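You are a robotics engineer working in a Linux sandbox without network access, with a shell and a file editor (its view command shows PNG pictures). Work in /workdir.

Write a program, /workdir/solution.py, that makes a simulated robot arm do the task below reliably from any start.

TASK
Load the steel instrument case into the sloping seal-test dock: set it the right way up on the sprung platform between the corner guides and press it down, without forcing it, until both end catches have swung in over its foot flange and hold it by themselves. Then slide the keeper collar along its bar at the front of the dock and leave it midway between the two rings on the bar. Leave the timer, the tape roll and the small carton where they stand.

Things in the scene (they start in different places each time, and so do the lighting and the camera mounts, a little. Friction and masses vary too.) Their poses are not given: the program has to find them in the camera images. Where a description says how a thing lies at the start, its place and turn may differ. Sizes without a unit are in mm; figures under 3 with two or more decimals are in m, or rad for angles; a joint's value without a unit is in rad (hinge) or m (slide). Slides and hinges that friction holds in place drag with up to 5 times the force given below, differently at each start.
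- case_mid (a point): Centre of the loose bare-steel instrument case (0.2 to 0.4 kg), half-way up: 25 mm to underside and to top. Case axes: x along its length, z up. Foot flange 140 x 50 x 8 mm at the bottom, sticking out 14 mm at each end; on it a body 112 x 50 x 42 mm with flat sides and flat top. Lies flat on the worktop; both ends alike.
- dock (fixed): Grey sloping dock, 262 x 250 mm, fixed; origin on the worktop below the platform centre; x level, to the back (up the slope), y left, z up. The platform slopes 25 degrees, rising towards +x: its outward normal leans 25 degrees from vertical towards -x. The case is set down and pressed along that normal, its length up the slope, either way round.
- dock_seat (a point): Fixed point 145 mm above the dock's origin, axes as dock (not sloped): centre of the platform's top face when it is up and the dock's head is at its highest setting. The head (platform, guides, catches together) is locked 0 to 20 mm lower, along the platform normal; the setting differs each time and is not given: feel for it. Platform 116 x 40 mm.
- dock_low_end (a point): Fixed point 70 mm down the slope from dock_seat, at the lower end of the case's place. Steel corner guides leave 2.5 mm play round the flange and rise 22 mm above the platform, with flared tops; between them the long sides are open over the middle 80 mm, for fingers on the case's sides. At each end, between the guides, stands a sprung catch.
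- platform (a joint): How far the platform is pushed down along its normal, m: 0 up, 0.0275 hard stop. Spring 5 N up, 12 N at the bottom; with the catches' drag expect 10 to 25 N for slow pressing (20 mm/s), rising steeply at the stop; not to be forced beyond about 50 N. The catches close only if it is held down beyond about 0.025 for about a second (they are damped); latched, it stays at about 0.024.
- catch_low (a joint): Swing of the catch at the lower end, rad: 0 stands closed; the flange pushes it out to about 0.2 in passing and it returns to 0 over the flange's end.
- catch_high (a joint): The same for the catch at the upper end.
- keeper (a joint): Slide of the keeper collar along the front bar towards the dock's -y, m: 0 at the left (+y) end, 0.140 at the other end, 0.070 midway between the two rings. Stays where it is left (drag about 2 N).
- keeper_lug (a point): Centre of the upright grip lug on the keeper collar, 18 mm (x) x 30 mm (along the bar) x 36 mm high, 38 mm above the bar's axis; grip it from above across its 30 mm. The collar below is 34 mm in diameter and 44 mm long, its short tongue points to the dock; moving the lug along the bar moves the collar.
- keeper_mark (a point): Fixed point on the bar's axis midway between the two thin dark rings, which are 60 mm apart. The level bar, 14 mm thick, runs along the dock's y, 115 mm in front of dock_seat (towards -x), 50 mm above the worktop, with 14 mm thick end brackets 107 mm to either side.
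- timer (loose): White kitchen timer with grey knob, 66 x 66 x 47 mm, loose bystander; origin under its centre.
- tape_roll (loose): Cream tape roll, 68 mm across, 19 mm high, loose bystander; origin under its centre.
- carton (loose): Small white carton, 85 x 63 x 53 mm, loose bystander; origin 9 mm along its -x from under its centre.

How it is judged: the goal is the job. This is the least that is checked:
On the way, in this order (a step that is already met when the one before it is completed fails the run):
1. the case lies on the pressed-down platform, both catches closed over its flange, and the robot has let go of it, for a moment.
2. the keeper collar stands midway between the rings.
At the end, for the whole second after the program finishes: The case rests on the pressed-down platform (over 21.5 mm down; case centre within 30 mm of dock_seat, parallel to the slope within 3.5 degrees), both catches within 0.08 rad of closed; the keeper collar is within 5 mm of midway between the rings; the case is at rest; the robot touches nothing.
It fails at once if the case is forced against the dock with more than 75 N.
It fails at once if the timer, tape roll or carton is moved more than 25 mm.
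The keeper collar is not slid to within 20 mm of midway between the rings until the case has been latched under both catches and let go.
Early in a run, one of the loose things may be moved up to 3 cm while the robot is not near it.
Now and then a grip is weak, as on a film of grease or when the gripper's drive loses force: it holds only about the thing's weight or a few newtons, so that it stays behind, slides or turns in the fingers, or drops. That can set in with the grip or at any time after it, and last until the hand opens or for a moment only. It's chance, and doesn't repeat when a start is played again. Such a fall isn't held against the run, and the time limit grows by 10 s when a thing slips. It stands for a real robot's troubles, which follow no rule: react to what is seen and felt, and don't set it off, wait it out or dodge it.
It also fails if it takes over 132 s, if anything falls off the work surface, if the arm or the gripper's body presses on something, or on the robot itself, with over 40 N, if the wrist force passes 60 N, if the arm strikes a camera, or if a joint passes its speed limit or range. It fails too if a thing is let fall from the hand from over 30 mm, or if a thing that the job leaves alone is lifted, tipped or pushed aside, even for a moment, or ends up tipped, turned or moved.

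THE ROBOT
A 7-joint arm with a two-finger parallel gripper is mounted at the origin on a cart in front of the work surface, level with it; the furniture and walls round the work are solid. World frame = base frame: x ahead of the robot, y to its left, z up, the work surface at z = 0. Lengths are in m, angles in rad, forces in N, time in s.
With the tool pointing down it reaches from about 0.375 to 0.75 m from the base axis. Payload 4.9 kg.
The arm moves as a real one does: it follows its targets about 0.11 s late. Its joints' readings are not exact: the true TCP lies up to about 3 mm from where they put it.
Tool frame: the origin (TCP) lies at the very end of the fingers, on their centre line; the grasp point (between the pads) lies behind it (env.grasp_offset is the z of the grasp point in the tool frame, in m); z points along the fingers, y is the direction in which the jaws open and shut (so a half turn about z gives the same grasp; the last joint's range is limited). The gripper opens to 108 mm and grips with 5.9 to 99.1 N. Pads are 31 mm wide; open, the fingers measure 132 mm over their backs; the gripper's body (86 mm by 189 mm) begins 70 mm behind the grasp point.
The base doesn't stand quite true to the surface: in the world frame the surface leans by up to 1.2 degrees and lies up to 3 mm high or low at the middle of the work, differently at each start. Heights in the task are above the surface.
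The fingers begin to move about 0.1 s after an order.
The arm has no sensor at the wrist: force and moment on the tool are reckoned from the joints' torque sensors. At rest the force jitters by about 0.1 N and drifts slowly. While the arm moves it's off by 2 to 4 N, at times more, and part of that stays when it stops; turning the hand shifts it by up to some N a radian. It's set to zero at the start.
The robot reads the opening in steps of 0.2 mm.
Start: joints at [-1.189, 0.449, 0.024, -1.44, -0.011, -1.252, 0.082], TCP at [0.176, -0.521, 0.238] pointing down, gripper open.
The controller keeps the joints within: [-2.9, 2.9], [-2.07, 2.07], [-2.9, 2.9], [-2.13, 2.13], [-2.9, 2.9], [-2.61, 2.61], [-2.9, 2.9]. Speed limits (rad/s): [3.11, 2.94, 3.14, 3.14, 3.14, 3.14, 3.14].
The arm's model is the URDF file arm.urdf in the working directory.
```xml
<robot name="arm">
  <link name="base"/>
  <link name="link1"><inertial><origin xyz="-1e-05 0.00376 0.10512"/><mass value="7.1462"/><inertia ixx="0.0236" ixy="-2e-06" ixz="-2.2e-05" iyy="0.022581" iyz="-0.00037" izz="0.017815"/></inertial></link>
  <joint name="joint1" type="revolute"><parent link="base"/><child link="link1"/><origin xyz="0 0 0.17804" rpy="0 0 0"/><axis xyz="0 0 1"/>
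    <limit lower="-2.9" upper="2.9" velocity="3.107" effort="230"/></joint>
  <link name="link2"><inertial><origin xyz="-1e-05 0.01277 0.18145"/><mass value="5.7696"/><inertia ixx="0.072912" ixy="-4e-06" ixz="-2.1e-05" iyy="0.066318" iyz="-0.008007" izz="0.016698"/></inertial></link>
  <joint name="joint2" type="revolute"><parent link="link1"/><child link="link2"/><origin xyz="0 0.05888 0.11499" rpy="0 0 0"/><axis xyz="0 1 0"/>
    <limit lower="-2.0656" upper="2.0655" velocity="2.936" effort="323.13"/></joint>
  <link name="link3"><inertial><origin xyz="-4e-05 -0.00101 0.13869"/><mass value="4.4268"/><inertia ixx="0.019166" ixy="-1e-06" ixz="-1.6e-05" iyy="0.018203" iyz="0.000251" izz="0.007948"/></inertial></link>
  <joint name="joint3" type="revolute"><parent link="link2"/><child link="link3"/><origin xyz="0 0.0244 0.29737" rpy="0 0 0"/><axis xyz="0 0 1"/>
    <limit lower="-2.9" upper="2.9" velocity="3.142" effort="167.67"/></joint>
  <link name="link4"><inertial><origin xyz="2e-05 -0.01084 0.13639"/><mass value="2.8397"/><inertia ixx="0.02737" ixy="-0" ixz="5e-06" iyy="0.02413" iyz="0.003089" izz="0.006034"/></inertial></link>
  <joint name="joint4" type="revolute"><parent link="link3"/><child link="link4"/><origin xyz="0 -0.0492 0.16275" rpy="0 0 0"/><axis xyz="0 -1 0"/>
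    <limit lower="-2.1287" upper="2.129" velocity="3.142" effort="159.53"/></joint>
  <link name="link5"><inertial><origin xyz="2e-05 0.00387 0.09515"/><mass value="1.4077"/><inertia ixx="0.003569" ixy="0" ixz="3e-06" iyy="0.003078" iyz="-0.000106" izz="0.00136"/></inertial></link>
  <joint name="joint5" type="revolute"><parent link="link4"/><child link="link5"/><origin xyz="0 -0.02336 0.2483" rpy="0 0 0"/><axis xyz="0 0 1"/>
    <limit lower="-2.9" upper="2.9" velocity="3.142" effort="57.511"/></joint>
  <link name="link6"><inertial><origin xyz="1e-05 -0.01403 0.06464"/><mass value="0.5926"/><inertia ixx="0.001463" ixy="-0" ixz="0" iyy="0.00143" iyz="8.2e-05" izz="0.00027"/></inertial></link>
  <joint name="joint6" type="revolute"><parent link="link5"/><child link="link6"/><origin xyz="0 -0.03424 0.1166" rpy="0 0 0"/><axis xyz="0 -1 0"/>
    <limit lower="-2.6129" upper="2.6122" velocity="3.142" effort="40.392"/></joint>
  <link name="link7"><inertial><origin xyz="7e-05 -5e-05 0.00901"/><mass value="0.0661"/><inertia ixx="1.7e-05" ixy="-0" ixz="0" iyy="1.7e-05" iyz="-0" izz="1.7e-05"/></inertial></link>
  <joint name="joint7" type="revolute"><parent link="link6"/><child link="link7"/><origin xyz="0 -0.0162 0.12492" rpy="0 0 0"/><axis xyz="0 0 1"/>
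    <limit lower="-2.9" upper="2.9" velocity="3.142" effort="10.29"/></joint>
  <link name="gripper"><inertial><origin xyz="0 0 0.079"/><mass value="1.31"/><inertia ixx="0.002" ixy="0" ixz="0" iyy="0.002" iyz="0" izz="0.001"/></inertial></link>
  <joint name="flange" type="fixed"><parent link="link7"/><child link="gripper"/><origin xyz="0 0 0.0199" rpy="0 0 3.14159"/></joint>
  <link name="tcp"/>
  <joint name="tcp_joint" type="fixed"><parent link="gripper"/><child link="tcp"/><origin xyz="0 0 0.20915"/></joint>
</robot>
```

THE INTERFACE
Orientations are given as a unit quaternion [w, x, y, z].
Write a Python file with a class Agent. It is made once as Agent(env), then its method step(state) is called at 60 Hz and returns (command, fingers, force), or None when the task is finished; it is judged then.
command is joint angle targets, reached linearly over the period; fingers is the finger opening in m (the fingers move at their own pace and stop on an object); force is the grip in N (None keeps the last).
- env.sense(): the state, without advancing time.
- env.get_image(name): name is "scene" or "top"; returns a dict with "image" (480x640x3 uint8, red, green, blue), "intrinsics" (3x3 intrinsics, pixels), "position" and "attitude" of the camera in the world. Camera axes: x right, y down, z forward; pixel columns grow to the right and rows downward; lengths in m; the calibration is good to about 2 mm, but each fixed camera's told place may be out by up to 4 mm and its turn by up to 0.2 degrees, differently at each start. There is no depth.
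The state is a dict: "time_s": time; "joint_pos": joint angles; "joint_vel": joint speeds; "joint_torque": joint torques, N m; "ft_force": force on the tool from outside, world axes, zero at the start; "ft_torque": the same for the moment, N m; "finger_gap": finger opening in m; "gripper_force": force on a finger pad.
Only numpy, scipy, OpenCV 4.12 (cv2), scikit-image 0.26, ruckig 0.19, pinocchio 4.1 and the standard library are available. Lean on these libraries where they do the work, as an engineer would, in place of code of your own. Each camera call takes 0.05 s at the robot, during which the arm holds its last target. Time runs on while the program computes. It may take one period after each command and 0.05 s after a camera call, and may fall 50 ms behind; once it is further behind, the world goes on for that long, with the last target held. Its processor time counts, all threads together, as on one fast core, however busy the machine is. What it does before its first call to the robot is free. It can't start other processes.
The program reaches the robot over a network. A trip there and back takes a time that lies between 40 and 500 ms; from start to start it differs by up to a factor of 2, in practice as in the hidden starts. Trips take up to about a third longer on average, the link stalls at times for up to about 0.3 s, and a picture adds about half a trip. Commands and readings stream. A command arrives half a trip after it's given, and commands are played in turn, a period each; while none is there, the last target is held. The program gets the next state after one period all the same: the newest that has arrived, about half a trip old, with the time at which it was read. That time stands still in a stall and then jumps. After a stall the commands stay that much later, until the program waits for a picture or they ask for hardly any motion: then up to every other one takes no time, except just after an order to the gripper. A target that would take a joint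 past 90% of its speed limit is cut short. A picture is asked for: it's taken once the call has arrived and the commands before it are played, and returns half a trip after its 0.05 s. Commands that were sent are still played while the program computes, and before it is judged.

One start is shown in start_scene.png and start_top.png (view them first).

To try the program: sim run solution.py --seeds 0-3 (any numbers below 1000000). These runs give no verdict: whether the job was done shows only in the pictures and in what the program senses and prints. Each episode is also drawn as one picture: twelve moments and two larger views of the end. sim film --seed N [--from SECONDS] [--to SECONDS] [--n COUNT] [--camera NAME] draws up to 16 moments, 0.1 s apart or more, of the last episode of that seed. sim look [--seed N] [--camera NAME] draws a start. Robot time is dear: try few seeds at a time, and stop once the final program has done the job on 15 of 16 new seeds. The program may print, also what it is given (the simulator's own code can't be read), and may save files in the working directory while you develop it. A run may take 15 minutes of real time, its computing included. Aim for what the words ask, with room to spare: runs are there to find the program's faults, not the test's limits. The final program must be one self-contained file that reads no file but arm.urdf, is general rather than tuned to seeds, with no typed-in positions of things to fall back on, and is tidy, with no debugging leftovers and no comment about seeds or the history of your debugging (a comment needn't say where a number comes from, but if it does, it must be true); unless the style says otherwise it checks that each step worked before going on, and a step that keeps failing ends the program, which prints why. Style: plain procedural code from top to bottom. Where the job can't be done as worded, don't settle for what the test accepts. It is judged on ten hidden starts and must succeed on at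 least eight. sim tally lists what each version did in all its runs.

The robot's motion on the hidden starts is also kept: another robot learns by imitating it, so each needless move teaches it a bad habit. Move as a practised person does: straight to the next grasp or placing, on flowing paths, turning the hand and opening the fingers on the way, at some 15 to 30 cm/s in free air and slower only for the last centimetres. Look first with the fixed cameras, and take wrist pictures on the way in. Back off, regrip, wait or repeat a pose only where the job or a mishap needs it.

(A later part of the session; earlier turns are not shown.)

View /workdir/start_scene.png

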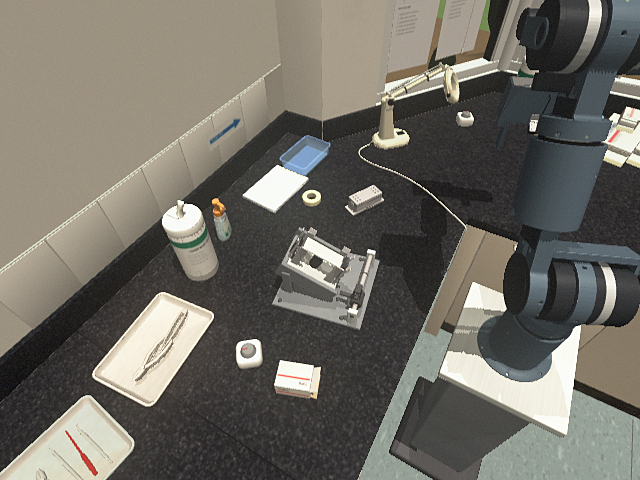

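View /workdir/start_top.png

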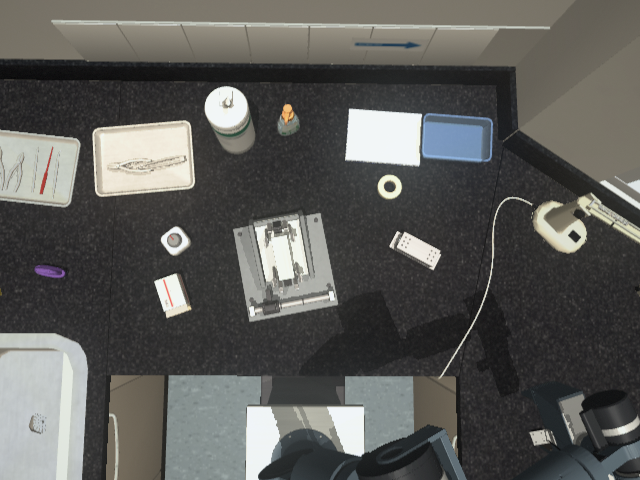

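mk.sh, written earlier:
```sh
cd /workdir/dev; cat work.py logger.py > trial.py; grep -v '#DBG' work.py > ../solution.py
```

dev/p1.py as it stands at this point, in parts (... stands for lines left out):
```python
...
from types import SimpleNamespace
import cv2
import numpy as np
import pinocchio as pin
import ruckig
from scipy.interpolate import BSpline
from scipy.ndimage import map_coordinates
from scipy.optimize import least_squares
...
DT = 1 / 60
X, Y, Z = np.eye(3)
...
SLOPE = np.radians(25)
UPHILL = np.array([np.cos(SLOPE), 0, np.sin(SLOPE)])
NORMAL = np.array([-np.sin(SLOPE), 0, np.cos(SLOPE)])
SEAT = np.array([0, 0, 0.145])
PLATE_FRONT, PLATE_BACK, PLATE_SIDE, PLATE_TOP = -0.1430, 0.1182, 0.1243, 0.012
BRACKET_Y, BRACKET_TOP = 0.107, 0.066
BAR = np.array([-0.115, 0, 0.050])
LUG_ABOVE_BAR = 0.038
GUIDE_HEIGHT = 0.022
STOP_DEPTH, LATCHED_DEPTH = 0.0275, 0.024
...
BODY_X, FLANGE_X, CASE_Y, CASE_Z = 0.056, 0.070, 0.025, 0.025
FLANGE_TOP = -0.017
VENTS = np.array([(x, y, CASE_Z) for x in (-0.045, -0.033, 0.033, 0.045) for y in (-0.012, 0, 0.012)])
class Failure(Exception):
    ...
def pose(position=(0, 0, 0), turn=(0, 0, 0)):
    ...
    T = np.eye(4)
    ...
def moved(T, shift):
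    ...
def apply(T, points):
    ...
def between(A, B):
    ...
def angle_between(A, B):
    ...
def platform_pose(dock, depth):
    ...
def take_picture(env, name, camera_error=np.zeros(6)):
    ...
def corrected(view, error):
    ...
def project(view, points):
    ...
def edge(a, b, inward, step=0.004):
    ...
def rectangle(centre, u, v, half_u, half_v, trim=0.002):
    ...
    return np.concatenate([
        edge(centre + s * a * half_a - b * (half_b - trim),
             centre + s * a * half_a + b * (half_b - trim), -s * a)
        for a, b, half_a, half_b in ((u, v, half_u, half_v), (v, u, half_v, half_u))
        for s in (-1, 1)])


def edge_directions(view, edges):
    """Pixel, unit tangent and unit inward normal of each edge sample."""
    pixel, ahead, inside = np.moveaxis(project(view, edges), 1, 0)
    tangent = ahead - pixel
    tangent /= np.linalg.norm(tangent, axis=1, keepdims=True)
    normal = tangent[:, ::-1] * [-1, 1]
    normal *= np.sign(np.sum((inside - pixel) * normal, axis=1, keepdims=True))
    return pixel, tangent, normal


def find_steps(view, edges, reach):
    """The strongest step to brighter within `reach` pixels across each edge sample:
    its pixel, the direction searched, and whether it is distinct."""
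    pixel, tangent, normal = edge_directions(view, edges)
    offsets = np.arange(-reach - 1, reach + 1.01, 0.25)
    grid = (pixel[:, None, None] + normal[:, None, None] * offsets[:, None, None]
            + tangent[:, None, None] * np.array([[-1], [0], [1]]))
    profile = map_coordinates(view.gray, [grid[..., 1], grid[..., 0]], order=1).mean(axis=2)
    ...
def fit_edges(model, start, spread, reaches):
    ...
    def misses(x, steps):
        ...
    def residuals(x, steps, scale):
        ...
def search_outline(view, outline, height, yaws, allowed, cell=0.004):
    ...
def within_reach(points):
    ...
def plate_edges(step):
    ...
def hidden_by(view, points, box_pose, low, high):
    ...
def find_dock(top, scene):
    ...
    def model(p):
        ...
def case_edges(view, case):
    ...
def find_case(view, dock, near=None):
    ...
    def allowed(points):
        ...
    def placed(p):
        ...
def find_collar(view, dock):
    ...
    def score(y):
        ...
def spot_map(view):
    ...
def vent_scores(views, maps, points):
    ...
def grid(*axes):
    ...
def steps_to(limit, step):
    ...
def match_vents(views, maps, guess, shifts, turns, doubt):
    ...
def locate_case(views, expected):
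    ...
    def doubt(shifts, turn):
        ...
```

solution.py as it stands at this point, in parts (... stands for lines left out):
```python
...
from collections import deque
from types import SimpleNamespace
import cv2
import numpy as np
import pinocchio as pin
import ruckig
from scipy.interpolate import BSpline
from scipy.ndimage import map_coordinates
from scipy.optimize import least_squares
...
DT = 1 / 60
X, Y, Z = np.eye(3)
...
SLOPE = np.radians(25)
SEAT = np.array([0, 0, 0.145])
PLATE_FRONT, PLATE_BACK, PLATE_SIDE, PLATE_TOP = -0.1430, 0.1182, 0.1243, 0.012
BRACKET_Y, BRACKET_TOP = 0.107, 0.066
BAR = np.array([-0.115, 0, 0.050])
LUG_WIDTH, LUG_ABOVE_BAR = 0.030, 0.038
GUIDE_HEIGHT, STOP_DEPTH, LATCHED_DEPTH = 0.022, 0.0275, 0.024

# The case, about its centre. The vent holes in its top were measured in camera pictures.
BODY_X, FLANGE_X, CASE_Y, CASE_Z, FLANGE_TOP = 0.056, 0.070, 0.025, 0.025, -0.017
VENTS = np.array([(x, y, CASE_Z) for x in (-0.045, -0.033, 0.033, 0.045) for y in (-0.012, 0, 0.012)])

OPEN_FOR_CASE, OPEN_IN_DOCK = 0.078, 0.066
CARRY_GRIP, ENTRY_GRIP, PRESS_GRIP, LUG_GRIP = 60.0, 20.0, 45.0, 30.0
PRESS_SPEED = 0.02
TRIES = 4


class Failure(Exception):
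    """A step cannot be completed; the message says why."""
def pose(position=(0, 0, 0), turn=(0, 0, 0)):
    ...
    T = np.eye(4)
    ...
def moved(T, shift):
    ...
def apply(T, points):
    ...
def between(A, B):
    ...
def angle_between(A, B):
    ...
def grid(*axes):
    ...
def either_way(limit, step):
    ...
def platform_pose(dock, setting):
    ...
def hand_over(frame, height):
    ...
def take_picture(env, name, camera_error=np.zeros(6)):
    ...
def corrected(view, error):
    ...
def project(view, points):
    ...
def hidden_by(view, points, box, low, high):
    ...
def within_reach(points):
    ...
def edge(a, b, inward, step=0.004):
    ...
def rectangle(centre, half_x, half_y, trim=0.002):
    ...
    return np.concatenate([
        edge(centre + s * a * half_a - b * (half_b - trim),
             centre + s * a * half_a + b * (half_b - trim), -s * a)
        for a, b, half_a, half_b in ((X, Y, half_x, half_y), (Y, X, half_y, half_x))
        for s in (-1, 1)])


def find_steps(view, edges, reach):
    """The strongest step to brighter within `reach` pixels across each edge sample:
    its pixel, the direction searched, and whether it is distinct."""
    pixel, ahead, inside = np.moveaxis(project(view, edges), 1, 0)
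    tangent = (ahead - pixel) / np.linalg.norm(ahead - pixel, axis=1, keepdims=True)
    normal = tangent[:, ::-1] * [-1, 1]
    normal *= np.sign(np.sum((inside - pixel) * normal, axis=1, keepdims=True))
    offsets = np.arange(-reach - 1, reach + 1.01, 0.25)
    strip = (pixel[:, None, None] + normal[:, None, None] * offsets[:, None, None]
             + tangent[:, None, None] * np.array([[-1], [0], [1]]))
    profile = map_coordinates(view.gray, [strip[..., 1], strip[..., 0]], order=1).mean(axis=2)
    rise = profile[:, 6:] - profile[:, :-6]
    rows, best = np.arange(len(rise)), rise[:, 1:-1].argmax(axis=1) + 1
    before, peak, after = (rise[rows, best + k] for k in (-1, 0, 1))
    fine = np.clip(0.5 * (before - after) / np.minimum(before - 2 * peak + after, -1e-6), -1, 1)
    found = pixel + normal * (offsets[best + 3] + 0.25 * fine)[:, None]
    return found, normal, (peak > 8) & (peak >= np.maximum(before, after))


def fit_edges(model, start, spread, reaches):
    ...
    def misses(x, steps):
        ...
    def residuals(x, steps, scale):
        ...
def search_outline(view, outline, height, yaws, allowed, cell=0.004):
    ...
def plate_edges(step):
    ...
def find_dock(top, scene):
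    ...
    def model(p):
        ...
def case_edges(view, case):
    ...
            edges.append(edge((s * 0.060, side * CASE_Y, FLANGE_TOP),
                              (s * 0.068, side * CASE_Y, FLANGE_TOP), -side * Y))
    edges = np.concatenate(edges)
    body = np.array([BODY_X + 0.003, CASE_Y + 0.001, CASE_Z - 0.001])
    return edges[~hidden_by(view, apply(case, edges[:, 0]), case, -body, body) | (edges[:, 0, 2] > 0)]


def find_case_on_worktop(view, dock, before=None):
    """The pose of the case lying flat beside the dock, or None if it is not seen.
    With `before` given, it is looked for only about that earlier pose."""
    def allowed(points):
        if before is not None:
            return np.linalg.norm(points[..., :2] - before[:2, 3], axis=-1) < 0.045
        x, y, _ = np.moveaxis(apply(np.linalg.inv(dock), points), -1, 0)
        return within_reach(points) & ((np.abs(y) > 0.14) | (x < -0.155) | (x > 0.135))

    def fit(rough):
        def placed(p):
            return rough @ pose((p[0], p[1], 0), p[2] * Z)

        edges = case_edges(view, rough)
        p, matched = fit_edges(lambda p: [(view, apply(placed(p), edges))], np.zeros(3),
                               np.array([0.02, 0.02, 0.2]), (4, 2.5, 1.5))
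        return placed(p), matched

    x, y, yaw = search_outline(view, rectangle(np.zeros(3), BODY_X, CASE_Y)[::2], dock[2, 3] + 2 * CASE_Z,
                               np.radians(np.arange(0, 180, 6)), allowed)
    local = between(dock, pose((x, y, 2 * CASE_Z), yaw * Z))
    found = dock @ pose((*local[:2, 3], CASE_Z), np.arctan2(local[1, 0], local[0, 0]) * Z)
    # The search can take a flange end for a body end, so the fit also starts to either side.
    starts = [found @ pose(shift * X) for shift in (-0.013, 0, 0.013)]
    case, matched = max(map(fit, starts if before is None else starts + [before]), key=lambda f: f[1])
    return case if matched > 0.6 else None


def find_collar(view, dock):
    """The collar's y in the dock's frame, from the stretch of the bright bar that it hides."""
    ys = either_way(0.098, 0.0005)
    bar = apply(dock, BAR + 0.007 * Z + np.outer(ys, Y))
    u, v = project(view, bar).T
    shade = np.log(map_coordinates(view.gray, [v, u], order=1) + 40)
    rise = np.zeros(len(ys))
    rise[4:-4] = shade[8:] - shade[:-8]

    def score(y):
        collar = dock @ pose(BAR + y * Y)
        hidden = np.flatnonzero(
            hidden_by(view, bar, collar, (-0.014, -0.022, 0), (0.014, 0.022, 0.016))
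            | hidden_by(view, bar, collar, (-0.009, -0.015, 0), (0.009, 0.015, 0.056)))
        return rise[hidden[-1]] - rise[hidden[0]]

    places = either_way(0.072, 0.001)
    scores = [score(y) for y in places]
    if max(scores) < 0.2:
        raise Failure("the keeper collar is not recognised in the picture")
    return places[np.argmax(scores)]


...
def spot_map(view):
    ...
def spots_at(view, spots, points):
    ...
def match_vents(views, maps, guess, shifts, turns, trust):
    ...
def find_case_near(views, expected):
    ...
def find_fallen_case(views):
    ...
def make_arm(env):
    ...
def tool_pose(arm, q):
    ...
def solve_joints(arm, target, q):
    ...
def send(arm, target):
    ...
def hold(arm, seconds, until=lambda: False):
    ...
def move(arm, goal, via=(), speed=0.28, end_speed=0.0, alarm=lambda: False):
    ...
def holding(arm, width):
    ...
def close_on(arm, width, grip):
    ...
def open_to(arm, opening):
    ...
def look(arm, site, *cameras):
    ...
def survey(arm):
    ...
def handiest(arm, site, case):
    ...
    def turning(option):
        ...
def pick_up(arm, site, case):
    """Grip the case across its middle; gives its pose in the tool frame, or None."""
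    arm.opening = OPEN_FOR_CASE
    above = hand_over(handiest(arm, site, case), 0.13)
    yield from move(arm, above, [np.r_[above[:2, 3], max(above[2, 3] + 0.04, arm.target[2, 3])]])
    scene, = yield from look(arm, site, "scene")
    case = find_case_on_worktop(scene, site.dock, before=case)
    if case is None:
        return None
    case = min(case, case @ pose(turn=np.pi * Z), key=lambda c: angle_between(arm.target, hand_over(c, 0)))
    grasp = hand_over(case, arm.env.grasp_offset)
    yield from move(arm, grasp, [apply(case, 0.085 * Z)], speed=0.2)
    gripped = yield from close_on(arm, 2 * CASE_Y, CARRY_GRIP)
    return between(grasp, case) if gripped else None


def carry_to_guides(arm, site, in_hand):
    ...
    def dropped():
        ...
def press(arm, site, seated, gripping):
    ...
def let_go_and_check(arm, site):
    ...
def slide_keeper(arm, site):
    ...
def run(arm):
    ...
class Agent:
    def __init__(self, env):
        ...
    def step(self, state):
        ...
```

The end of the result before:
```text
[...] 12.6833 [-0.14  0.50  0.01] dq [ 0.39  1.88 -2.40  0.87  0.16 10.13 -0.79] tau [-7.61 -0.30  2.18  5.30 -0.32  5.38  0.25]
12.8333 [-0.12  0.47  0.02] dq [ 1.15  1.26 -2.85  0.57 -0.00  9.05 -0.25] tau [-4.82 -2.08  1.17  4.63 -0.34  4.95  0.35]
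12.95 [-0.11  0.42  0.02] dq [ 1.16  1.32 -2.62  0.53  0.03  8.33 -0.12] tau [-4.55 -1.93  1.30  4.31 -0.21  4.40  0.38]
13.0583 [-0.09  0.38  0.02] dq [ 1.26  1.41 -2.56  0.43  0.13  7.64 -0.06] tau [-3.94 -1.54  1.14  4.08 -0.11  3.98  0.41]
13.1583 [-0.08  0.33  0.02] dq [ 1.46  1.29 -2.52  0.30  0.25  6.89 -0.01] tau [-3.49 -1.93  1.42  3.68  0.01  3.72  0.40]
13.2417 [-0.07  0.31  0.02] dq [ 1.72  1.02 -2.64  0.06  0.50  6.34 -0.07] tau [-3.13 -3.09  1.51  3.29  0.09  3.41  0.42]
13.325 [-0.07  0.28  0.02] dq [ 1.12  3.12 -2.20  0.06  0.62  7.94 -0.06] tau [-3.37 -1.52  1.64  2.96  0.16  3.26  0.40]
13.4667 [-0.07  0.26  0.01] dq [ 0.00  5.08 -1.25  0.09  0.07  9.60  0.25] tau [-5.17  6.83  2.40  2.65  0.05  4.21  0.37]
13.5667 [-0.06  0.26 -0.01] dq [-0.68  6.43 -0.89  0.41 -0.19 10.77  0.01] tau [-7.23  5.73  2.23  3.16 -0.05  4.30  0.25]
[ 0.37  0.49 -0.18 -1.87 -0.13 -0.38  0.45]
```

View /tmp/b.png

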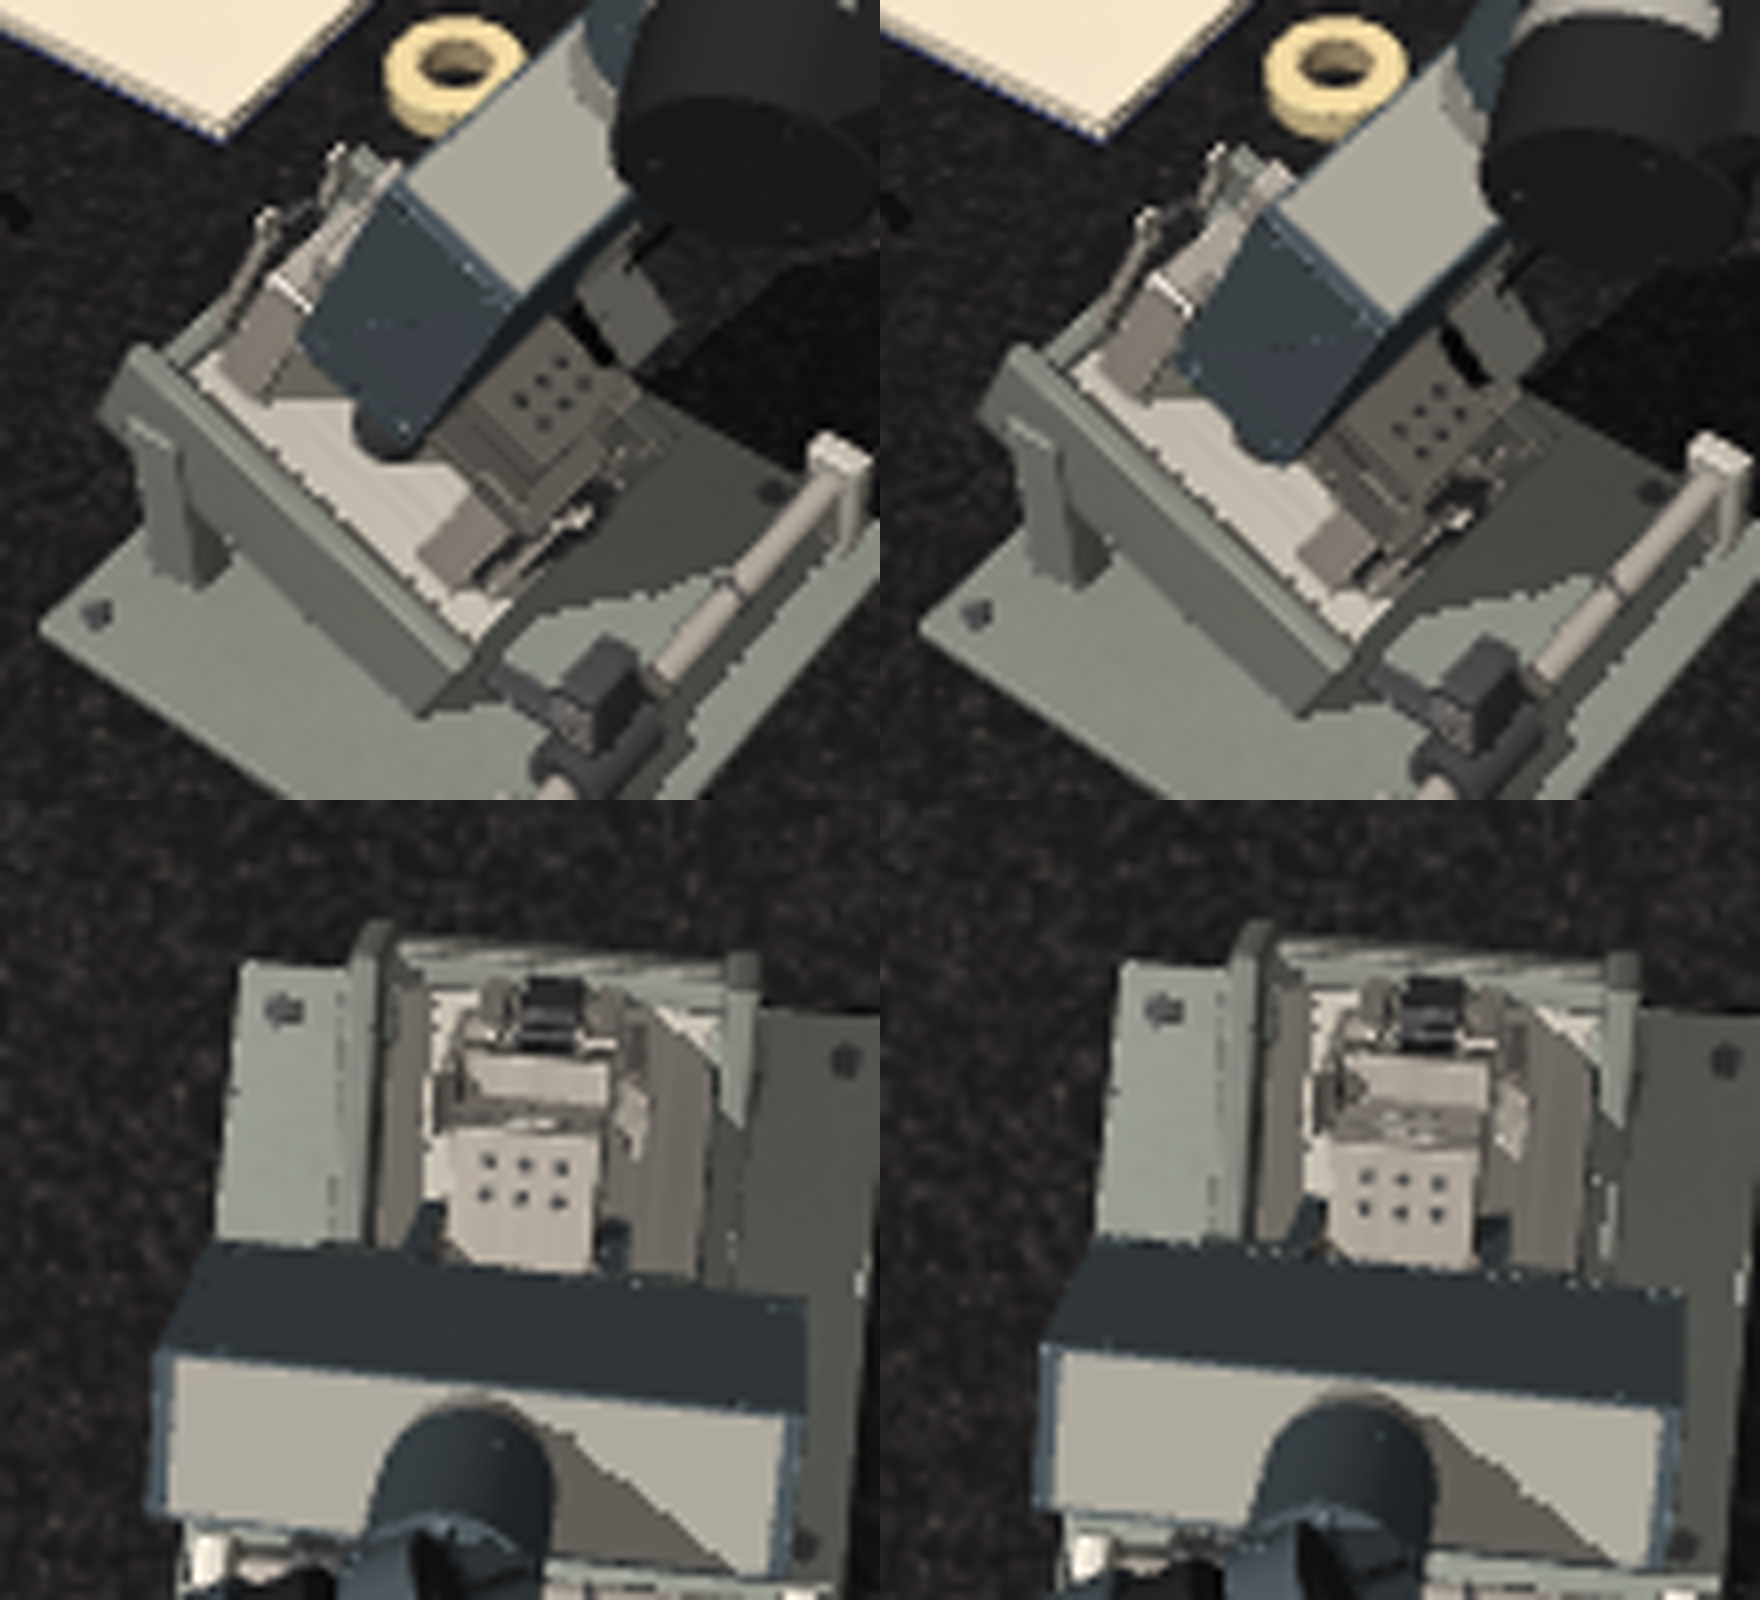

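```bash
cd /workdir/dev; python3 - <<'E'
s=open('work.py').read()
a=s.index('def find_case_on_worktop'); b=s.index('def find_collar')
s=s[:a]+'''def fit_lying_case(view, rough, hidden=lambda points: np.zeros(len(points), bool)):
    """Slide and turn the case on the worktop to fit the picture; also gives the share of edges matched."""
    def placed(p):
        return rough @ pose((p[0], p[1], 0), p[2] * Z)

    edges = case_edges(view, rough)
    edges = edges[~hidden(apply(rough, edges[:, 0]))]
    p, matched = fit_edges(lambda p: [(view, apply(placed(p), edges))], np.zeros(3),
                           np.array([0.02, 0.02, 0.2]), (3, 2, 1.5))
    return placed(p), matched


def find_case_on_worktop(view, dock):
    """The pose of the case lying flat beside the dock, or None if it is not seen."""
    def allowed(points):
        x, y, _ = np.moveaxis(apply(np.linalg.inv(dock), points), -1, 0)
        return within_reach(points) & ((np.abs(y) > 0.14) | (x < -0.155) | (x > 0.135))

    x, y, yaw = search_outline(view, rectangle(np.zeros(3), BODY_X, CASE_Y)[::2], dock[2, 3] + 2 * CASE_Z,
                               np.radians(np.arange(0, 180, 6)), allowed)
    local = between(dock, pose((x, y, 2 * CASE_Z), yaw * Z))
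    rough = dock @ pose((*local[:2, 3], CASE_Z), np.arctan2(local[1, 0], local[0, 0]) * Z)
    # The search can take a flange end for a body end, so the fit also starts to either side.
    fits = [fit_lying_case(view, rough @ pose(shift * X)) for shift in (-0.013, 0, 0.013)]
    case, matched = max(fits, key=lambda fit: fit[1])
    print('case',np.round(case[:3,3]*1e3,1),round(matched,2)) #DBG
    return case if matched > 0.6 else None


def find_case_under_hand(view, before, hand):
    """The pose of the case that lay at `before` and may have been moved a little, or None."""
    def hidden(points):
        return np.any([hidden_by(view, points, hand, *box) for box in OPEN_HAND], axis=0)

    gy, gx = np.gradient(np.log(cv2.GaussianBlur(view.gray, (0, 0), 0.7) + 10))
    gradient = np.dstack([gx, gy]) / (np.hypot(gx, gy) + 0.08)[..., None]
    spots = spot_map(view)
    edges = case_edges(view, before)[::2]
    shifts = grid(either_way(0.036, 0.003), either_way(0.036, 0.003), [0])
    world_shifts = (shifts @ before[:3, :3].T)[:, None]
    best = (-np.inf, None)
    for yaw in either_way(0.42, 0.06):
        turned = before @ pose(turn=yaw * Z)
        _, _, normal = edge_directions(view, apply(turned, edges))
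        pixels = project(view, apply(turned, edges[:, 0]) + world_shifts).astype(np.float32)
        score = np.einsum("nmk,mk->n", cv2.remap(gradient, pixels, None, cv2.INTER_LINEAR), normal)
        score += spots_at(view, spots, apply(turned, VENTS) + world_shifts).sum(axis=1)
        if score.max() > best[0]:
            best = (score.max(), before @ pose(shifts[score.argmax()], yaw * Z))
    case, matched = fit_lying_case(view, best[1], hidden)
    d=between(before,case); print('under',np.round(d[:2,3]*1e3,1),round(np.degrees(d[1,0]),1),round(best[0],1),round(matched,2)) #DBG
    return case if matched > 0.5 else None


'''+s[b:]
a=s.index('def find_steps'); b=s.index('    offsets = np.arange(-reach')
s=s[:a]+'''def edge_directions(view, edges):
    """Each edge sample in the picture: its pixel, unit tangent and unit normal to the bright side."""
    pixel, ahead, inside = np.moveaxis(project(view, edges), 1, 0)
    tangent = (ahead - pixel) / np.linalg.norm(ahead - pixel, axis=1, keepdims=True)
    normal = tangent[:, ::-1] * [-1, 1]
    return pixel, tangent, normal * np.sign(np.sum((inside - pixel) * normal, axis=1, keepdims=True))


def find_steps(view, edges, reach):
    """The strongest step to brighter within `reach` pixels across each edge sample:
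    its pixel, the direction searched, and whether it is distinct."""
    pixel, tangent, normal = edge_directions(view, edges)
'''+s[b:]
s=s.replace('''CARRY_GRIP, ENTRY''','''# Boxes in the tool frame round the gripper's body and the fingers open for the case.
OPEN_HAND = [((-0.028, -0.097, -0.25), (0.028, 0.097, -0.078)),
             ((-0.018, 0.037, -0.08), (0.018, 0.055, 0.002)),
             ((-0.018, -0.055, -0.08), (0.018, -0.037, 0.002))]
CARRY_GRIP, ENTRY''')
a=s.index('    above = hand_over(handiest'); b=s.index('    gripped = yield')
s=s[:a]+'''    case = handiest(arm, site, case)
    above = hand_over(case, CASE_Z + 0.022)
    yield from move(arm, above, [np.r_[above[:2, 3], max(above[2, 3] + 0.1, arm.target[2, 3])]])
    scene, = yield from look(arm, site, "scene")
    case = find_case_under_hand(scene, case, above)
    if case is None:
        return None
    grasp = hand_over(case, arm.env.grasp_offset)
    yield from move(arm, grasp, [apply(case, (CASE_Z + 0.018) * Z)], speed=0.15)
'''+s[b:]
open('work.py','w').write(s)
E
cat > exp.py <<'E'

def press(arm, site, seated, gripping):
    axes = site.platform[:3, :3]
    aim = (arm.target[:3, 3] - seated[:3, 3]) @ axes
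    arm.grip=95
    pauses=[-.002,-.010,-.018]
    while 1:
        force = (arm.state["ft_force"] - arm.rest_force) @ axes
        if force[2]>30 or aim[2]<-.035: break
        aim[2]-=(.015 if aim[2]>.012 else .005 if aim[2]>-.023 else .002)*DT
        yield from send(arm, moved(seated, axes @ aim))
        if pauses and aim[2]<pauses[0]: pauses.pop(0); yield from hold(arm,.7)
    yield from hold(arm,1.5)
    for d in ((-1,0,0),(-1,0,0),(-1,0,0),(0,1,0),(0,-2,0),(0,1,0),(0,0,1),(0,0,1),(0,0,1)):
        for k in range(12):
            aim+=np.array(d)*.001/12; yield from send(arm, moved(seated, axes @ aim))
        yield from hold(arm,.6)
E
sh mk.sh; cat work.py exp.py logger.py > trial.py; cd ..; sim run dev/trial.py --seeds 0-2 | tee /tmp/o; set -- $(grep -o '[0-9a-f]\{6\}.pkl' /tmp/o | cut -c1-6); python3 dev/show.py $3 10 29 15
```

```text
seed 0: stopped at 39.78 s: the force at the wrist passed 60 N (39.78 s, 0.42 s of it while the program computed)
  peaks (forces smoothed over 0.04 s; joint_speed as a share of its limit): {'wrist_N': 63.7, 'joint_speed': 0.46}
  printed:
    /workdir/logs/8e1d2d.pkl
    dock 6.3 0.98
    collar 69.0 1.17
    case [526.5 -88.3  27.3] 0.85
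    under [0.3 1.7] -0.1 25.1 0.7
    vents [0.5 2.5 3.5] -0.9 [3.8 0.  0.  3.8]
    press None
    vents [-1.   0.  -0.5] -2.6 [2.6 1.4 0.  3.8]
    collar 24.0 0.41
seed 1: ran (55.07 s, 0.45 s of it while the program computed)
  peaks (forces smoothed over 0.04 s; joint_speed as a share of its limit): {'wrist_N': 50.51, 'joint_speed': 0.54}
  printed:
    /workdir/logs/f024a6.pkl
    dock 3.4 0.95
    collar 45.0 0.66
    case [ 507.9 -318.8   25.3] 0.91
    under [0.4 0.8] -0.9 26.4 0.88
    vents [-1.5  3.5  3. ] 0.0 [1.3 1.6 0.  3.9]
    press None
    vents [-2.5  0.   1. ] 0.0 [2.2 3.  0.  3.5]
    collar 7.0 0.39
    collar 6.0 0.5
    collar 6.0 0.48
    collar 6.0 0.46
    Stopped: the keeper collar does not stay midway between the rings.
seed 2: ran (48.96 s, 0.47 s of it while the program computed)
  peaks (forces smoothed over 0.04 s; joint_speed as a share of its limit): {'wrist_N': 46.58, 'joint_speed': 0.38}
  printed:
    /workdir/logs/502dbd.pkl
    dock 0.8 0.98
    collar 57.0 0.74
    case [ 524.7 -179.8   23.3] 0.92
    under [16.3  8.1] 0.2 29.6 0.83
    vents [-1.5  5.5  1. ] 0.0 [4.1 0.  0.  3.9]
    press None
    vents [-3.  1. 23.] 0.0 [3.1 1.2 0.  3.9]
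    collar 6.0 0.75
    collar 6.0 0.93
    collar 6.0 0.95
    collar 6.0 0.9
    Stopped: the keeper collar does not stay midway between the rings.
seed 0 drawn, picture: /workdir/pics/film_34_0.png
seed 1 drawn, picture: /workdir/pics/film_34_1.png
seed 2 drawn, picture: /workdir/pics/film_34_2.png
3 run
 450 10.15 [ 1.5 -5.5 31.3] [ 1.3 -5.7 40.4] F [-2.3 -0.2 -1.7] M [-1.9  8.4 -0.5] gap 49.8 60
 465 10.35 [ 1.5 -5.5 27.5] [ 1.1 -5.1 35.2] F [-1.8  0.6 -1.5] M [-1.1  8.1 -0.3] gap 49.7 95
 480 10.62 [ 1.5 -5.5 24.1] [ 1.6 -5.5 31.7] F [-1.7  0.4 -1.2] M [-1.3  8.1 -0.3] gap 49.7 95
 495 10.90 [ 1.5 -5.5 22.8] [ 1.4 -5.8 27.2] F [-1.0 -0.1 -1.3] M [-0.9  8.3  0.2] gap 49.7 95
 510 11.09 [ 1.5 -5.5 21.6] [ 1.2 -5.8 24.4] F [-0.6  0.4 -1.0] M [-1.6  8.5  0.6] gap 49.7 95
 525 11.38 [ 1.5 -5.5 20.3] [ 1.5 -5.5 22.9] F [-1.4 -0.0 -0.0] M [-2.0  8.1 -0.0] gap 49.7 95
 540 11.58 [ 1.5 -5.5 19.1] [ 1.5 -5.6 21.8] F [-2.0 -0.2 -1.2] M [-2.3  8.0 -0.4] gap 49.7 95
 555 11.90 [ 1.5 -5.5 17.8] [ 1.6 -5.8 20.6] F [-0.3 -4.9  0.7] M [-14.0   8.2   3.6] gap 49.7 95
 570 12.15 [ 1.5 -5.5 16.6] [ 1.5 -6.0 18.9] F [-1.0 -2.4 -0.7] M [-8.8  8.6  2.2] gap 49.7 95
 585 12.40 [ 1.5 -5.5 15.3] [ 1.5 -5.9 17.8] F [-0.7 -4.1 -0.2] M [-12.3   9.1   3.3] gap 49.7 95
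 600 12.62 [ 1.5 -5.5 14.1] [ 1.4 -5.9 16.6] F [-1.5 -5.2  0.1] M [-13.8   8.7   3.2] gap 49.7 95
 615 12.88 [ 1.5 -5.5 12.8] [ 1.4 -6.0 15.3] F [-1.6 -5.1  0.6] M [-14.0   8.7   3.0] gap 49.7 95
 630 13.14 [ 1.5 -5.5 11.6] [ 1.3 -5.9 14.0] F [-1.6 -5.2  0.5] M [-13.6   8.6   3.0] gap 49.7 95
 645 13.36 [ 1.5 -5.5 10.4] [ 1.2 -6.0 12.9] F [-1.3 -4.9  0.5] M [-13.5   8.7   3.1] gap 49.7 95
 660 13.62 [ 1.5 -5.5 10.4] [ 1.1 -6.0 11.7] F [-2.7 -4.3  4.7] M [-12.6   9.4   3.1] gap 49.7 95
 675 13.90 [ 1.5 -5.5 10.4] [ 1.2 -6.0 10.6] F [-1.6 -4.4  4.6] M [-11.9   8.9   3.7] gap 49.7 95
 690 14.13 [ 1.5 -5.5 10.1] [ 1.2 -5.9 10.5] F [-1.8 -4.5  4.5] M [-11.8   9.1   3.6] gap 49.7 95
 705 14.34 [ 1.5 -5.5  8.8] [ 1.2 -5.9 10.5] F [-1.8 -4.3  4.5] M [-11.7   9.2   3.6] gap 49.7 95
 720 14.64 [ 1.5 -5.5  7.6] [ 1.2 -6.0 10.0] F [-1.9 -3.8  5.9] M [-12.3  10.0   3.9] gap 49.7 95
 735 14.86 [ 1.5 -5.5  6.3] [ 1.1 -5.9  9.0] F [-4.5 -4.1  9.8] M [-11.7  11.5   3.0] gap 49.7 95
 750 15.15 [ 1.5 -5.5  5.1] [ 0.5 -5.9  7.6] F [-8.0 -3.4 13.8] M [-11.8  16.1   2.3] gap 49.7 95
 765 15.39 [ 1.5 -5.5  3.8] [ 0.0 -5.9  6.4] F [-8.8 -3.0 16.2] M [-11.1  20.8   3.3] gap 49.7 95
 780 15.64 [ 1.5 -5.5  2.6] [-0.5 -6.0  5.2] F [-12.0  -2.6  19.6] M [-10.6  25.1   2.8] gap 49.7 95
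 795 15.88 [ 1.5 -5.5  2.4] [-1.0 -5.9  4.1] F [-14.8  -1.7  22.5] M [-9.8 29.4  2.4] gap 49.7 95
 810 16.13 [ 1.5 -5.5  2.4] [-1.4 -6.0  3.0] F [-16.6  -2.1  26.6] M [-9.3 32.3  2.4] gap 49.7 95
 825 16.38 [ 1.5 -5.5  2.3] [-1.4 -5.9  3.0] F [-16.5  -2.2  26.5] M [-9.7 32.6  2.6] gap 49.7 95
 840 16.62 [ 1.5 -5.5  1.1] [-1.4 -5.9  3.0] F [-16.6  -2.2  26.4] M [-9.6 32.6  2.6] gap 49.7 95
 855 16.79 [ 1.5 -5.5 -0.2] [-1.4 -6.0  2.9] F [-17.0  -2.3  27.0] M [-9.0 33.5  2.6] gap 49.7 95
 870 17.15 [ 1.5 -5.5 -0.3] [-1.5 -5.9  2.0] F [-19.3  -2.2  34.5] M [-7.5 35.1  2.6] gap 49.7 95
 885 17.32 [ 1.5 -5.5 -0.3] [-1.5 -5.9  1.5] F [-20.3  -2.0  39.8] M [-7.4 36.5  3.2] gap 49.7 95
 900 17.64 [ 1.5 -5.5 -0.3] [-1.5 -5.9  1.0] F [-21.1  -2.1  42.2] M [-7.0 37.2  3.3] gap 49.7 95
 915 17.88 [ 1.5 -5.5 -0.3] [-1.5 -5.9  1.0] F [-21.0  -2.1  42.2] M [-6.8 37.3  3.4] gap 49.7 95
 930 18.12 [ 1.5 -5.5 -0.3] [-1.5 -5.9  1.0] F [-20.9  -2.1  42.2] M [-6.9 37.4  3.4] gap 49.7 95
 945 18.32 [ 1.5 -5.5 -0.3] [-1.5 -5.9  1.0] F [-20.9  -2.0  42.2] M [-7.0 37.3  3.4] gap 49.7 95
 960 18.65 [ 0.5 -5.5 -0.3] [-1.5 -5.9  1.0] F [-21.0  -1.9  42.3] M [-7.1 37.3  3.5] gap 49.7 95
 975 18.88 [ 0.5 -5.5 -0.3] [-1.5 -5.9  1.0] F [-20.7  -3.0  41.9] M [-9.8 36.8  3.8] gap 49.7 95
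 990 19.14 [ 0.5 -5.5 -0.3] [-1.5 -5.9  1.0] F [-19.0  -2.6  40.5] M [-9.6 33.8  3.9] gap 49.7 95
1005 19.38 [-0.3 -5.5 -0.3] [-1.5 -5.9  1.0] F [-18.8  -2.8  40.5] M [-10.0  33.6   3.9] gap 49.7 95
1020 19.61 [-0.5 -5.5 -0.3] [-1.5 -5.9  1.0] F [-18.6  -2.8  40.0] M [-10.4  33.0   4.0] gap 49.7 95
1035 19.87 [-0.5 -5.5 -0.3] [-1.5 -5.9  1.0] F [-15.8  -2.9  36.8] M [-10.6  28.3   4.2] gap 49.7 95
1050 20.14 [-1.1 -5.5 -0.3] [-1.6 -5.9  1.0] F [-15.1  -3.2  36.6] M [-11.2  27.8   4.3] gap 49.7 95
1065 20.36 [-1.5 -5.5 -0.3] [-1.5 -5.9  1.0] F [-15.3  -3.1  36.6] M [-10.9  27.9   4.0] gap 49.7 95
1080 20.64 [-1.5 -5.5 -0.3] [-1.6 -5.9  1.1] F [-11.7  -3.8  32.8] M [-12.1  22.6   4.5] gap 49.7 95
1095 20.89 [-1.5 -5.2 -0.3] [-1.6 -5.9  1.1] F [-11.4  -4.0  32.8] M [-12.6  22.1   4.6] gap 49.7 95
1110 21.15 [-1.5 -4.5 -0.3] [-1.6 -5.9  1.1] F [-11.4  -4.0  32.7] M [-12.7  22.1   4.4] gap 49.7 95
1125 21.40 [-1.5 -4.5 -0.3] [-1.6 -5.8  1.1] F [-11.1  -7.4  32.8] M [-20.4  21.6   7.2] gap 49.7 95
1140 21.63 [-1.5 -4.7 -0.3] [-1.6 -5.8  1.1] F [-11.3  -7.6  33.5] M [-20.7  22.6   7.8] gap 49.7 95
1155 21.88 [-1.5 -6.5 -0.3] [-1.6 -5.8  1.1] F [-11.2  -7.6  33.5] M [-20.6  22.5   7.9] gap 49.7 95
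1170 22.15 [-1.5 -6.5 -0.3] [-1.6 -5.8  1.0] F [-10.7  -3.3  36.6] M [-11.7  20.9   3.7] gap 49.7 95
1185 22.38 [-1.5 -6.5 -0.3] [-1.6 -5.9  1.0] F [-10.6  -2.5  38.3] M [-10.8  21.5   3.0] gap 49.7 95
1200 22.62 [-1.5 -5.5 -0.3] [-1.6 -5.9  1.0] F [-10.9  -2.6  38.2] M [-10.2  21.7   3.1] gap 49.7 95
1215 22.88 [-1.5 -5.5 -0.3] [-1.6 -5.9  1.0] F [-10.9  -2.7  38.2] M [-10.7  21.8   4.3] gap 49.7 95
1230 23.07 [-1.5 -5.5 -0.3] [-1.6 -5.9  1.0] F [-12.2  -3.5  36.7] M [-12.5  24.7   6.8] gap 49.7 95
1245 23.32 [-1.5 -5.5  0.5] [-1.6 -5.9  1.0] F [-12.3  -3.3  36.6] M [-12.0  24.9   7.1] gap 49.7 95
1260 23.65 [-1.5 -5.5  0.7] [-1.6 -5.9  1.0] F [-11.6  -3.7  36.1] M [-13.0  23.4   6.9] gap 49.7 95
1275 23.84 [-1.5 -5.5  0.7] [-1.6 -5.9  1.0] F [-9.2 -5.1 28.0] M [-15.1  17.6   6.5] gap 49.7 95
1290 24.14 [-1.5 -5.5  1.2] [-1.6 -5.9  1.0] F [-8.8 -4.8 28.2] M [-14.8  17.2   6.5] gap 49.7 95
1305 24.39 [-1.5 -5.5  1.7] [-1.6 -5.8  1.0] F [-8.7 -4.9 27.9] M [-14.9  17.0   6.6] gap 49.7 95
1320 24.60 [-1.5 -5.5  1.7] [-1.6 -5.9  1.1] F [-5.6 -5.8 13.0] M [-15.8  10.8   6.8] gap 49.7 95
1335 24.90 [-1.5 -5.5  2.0] [-1.6 -5.9  1.2] F [-4.9 -6.1 11.5] M [-15.4  10.3   6.9] gap 49.7 95
1350 25.06 [-1.5 -5.5  2.7] [-1.6 -5.8  1.2] F [-4.8 -6.1 11.5] M [-15.3  10.1   6.8] gap 49.7 95
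1365 25.36 [-1.5 -5.5  2.7] [-1.6 -5.8  1.6] F [-5.1 -6.3  9.1] M [-15.2   9.6   8.1] gap 49.7 95
1380 25.60 [-1.5 -5.5  2.7] [-1.6 -5.8  2.1] F [-4.4 -6.7  7.7] M [-15.3   9.0   8.6] gap 49.7 95
1395 25.88 [-1.5 -5.5  6.4] [-1.6 -5.8  2.1] F [-4.4 -6.4  8.3] M [-15.2   9.1   8.5] gap 49.7 95
1410 26.10 [-1.5 -5.5  6.7] [-1.2 -5.2  2.3] F [-0.3 -0.3 -0.0] M [0.0 5.9 0.0] gap 54.2 0
1425 26.37 [-1.5 -5.5 15.0] [-0.6 -4.3  6.7] F [-1.5 -0.2 -1.0] M [ 0.9  4.7 -1.1] gap 66.0 0
1440 26.62 [-1.5 -5.5 58.1] [-1.3 -5.2  6.8] F [-1.0 -1.2 -0.8] M [ 1.0  5.0 -0.7] gap 66.0 0
1455 26.88 [-1.5 -5.5 98.7] [-2.3 -5.8  9.6] F [ 0.2 -0.1 -1.6] M [0.6 5.5 0.3] gap 66.0 0
1470 27.12 [ -1.5  -5.5 105.0] [-1.9 -5.8 42.9] F [-0.8  0.1 -2.0] M [ 1.5  5.0 -0.6] gap 66.0 0
1485 28.54 [ -2.6  -4.5 105.5] [ -1.7  -5.5 104.7] F [ 0.7  0.9 -0.5] M [0.0 5.7 0.5] gap 66.0 0
1500 28.79 [-25.4  14.2 109.8] [ -1.6  -5.5 104.9] F [ 1.3  0.6 -0.2] M [-0.0  6.0  1.0] gap 66.0 0
```

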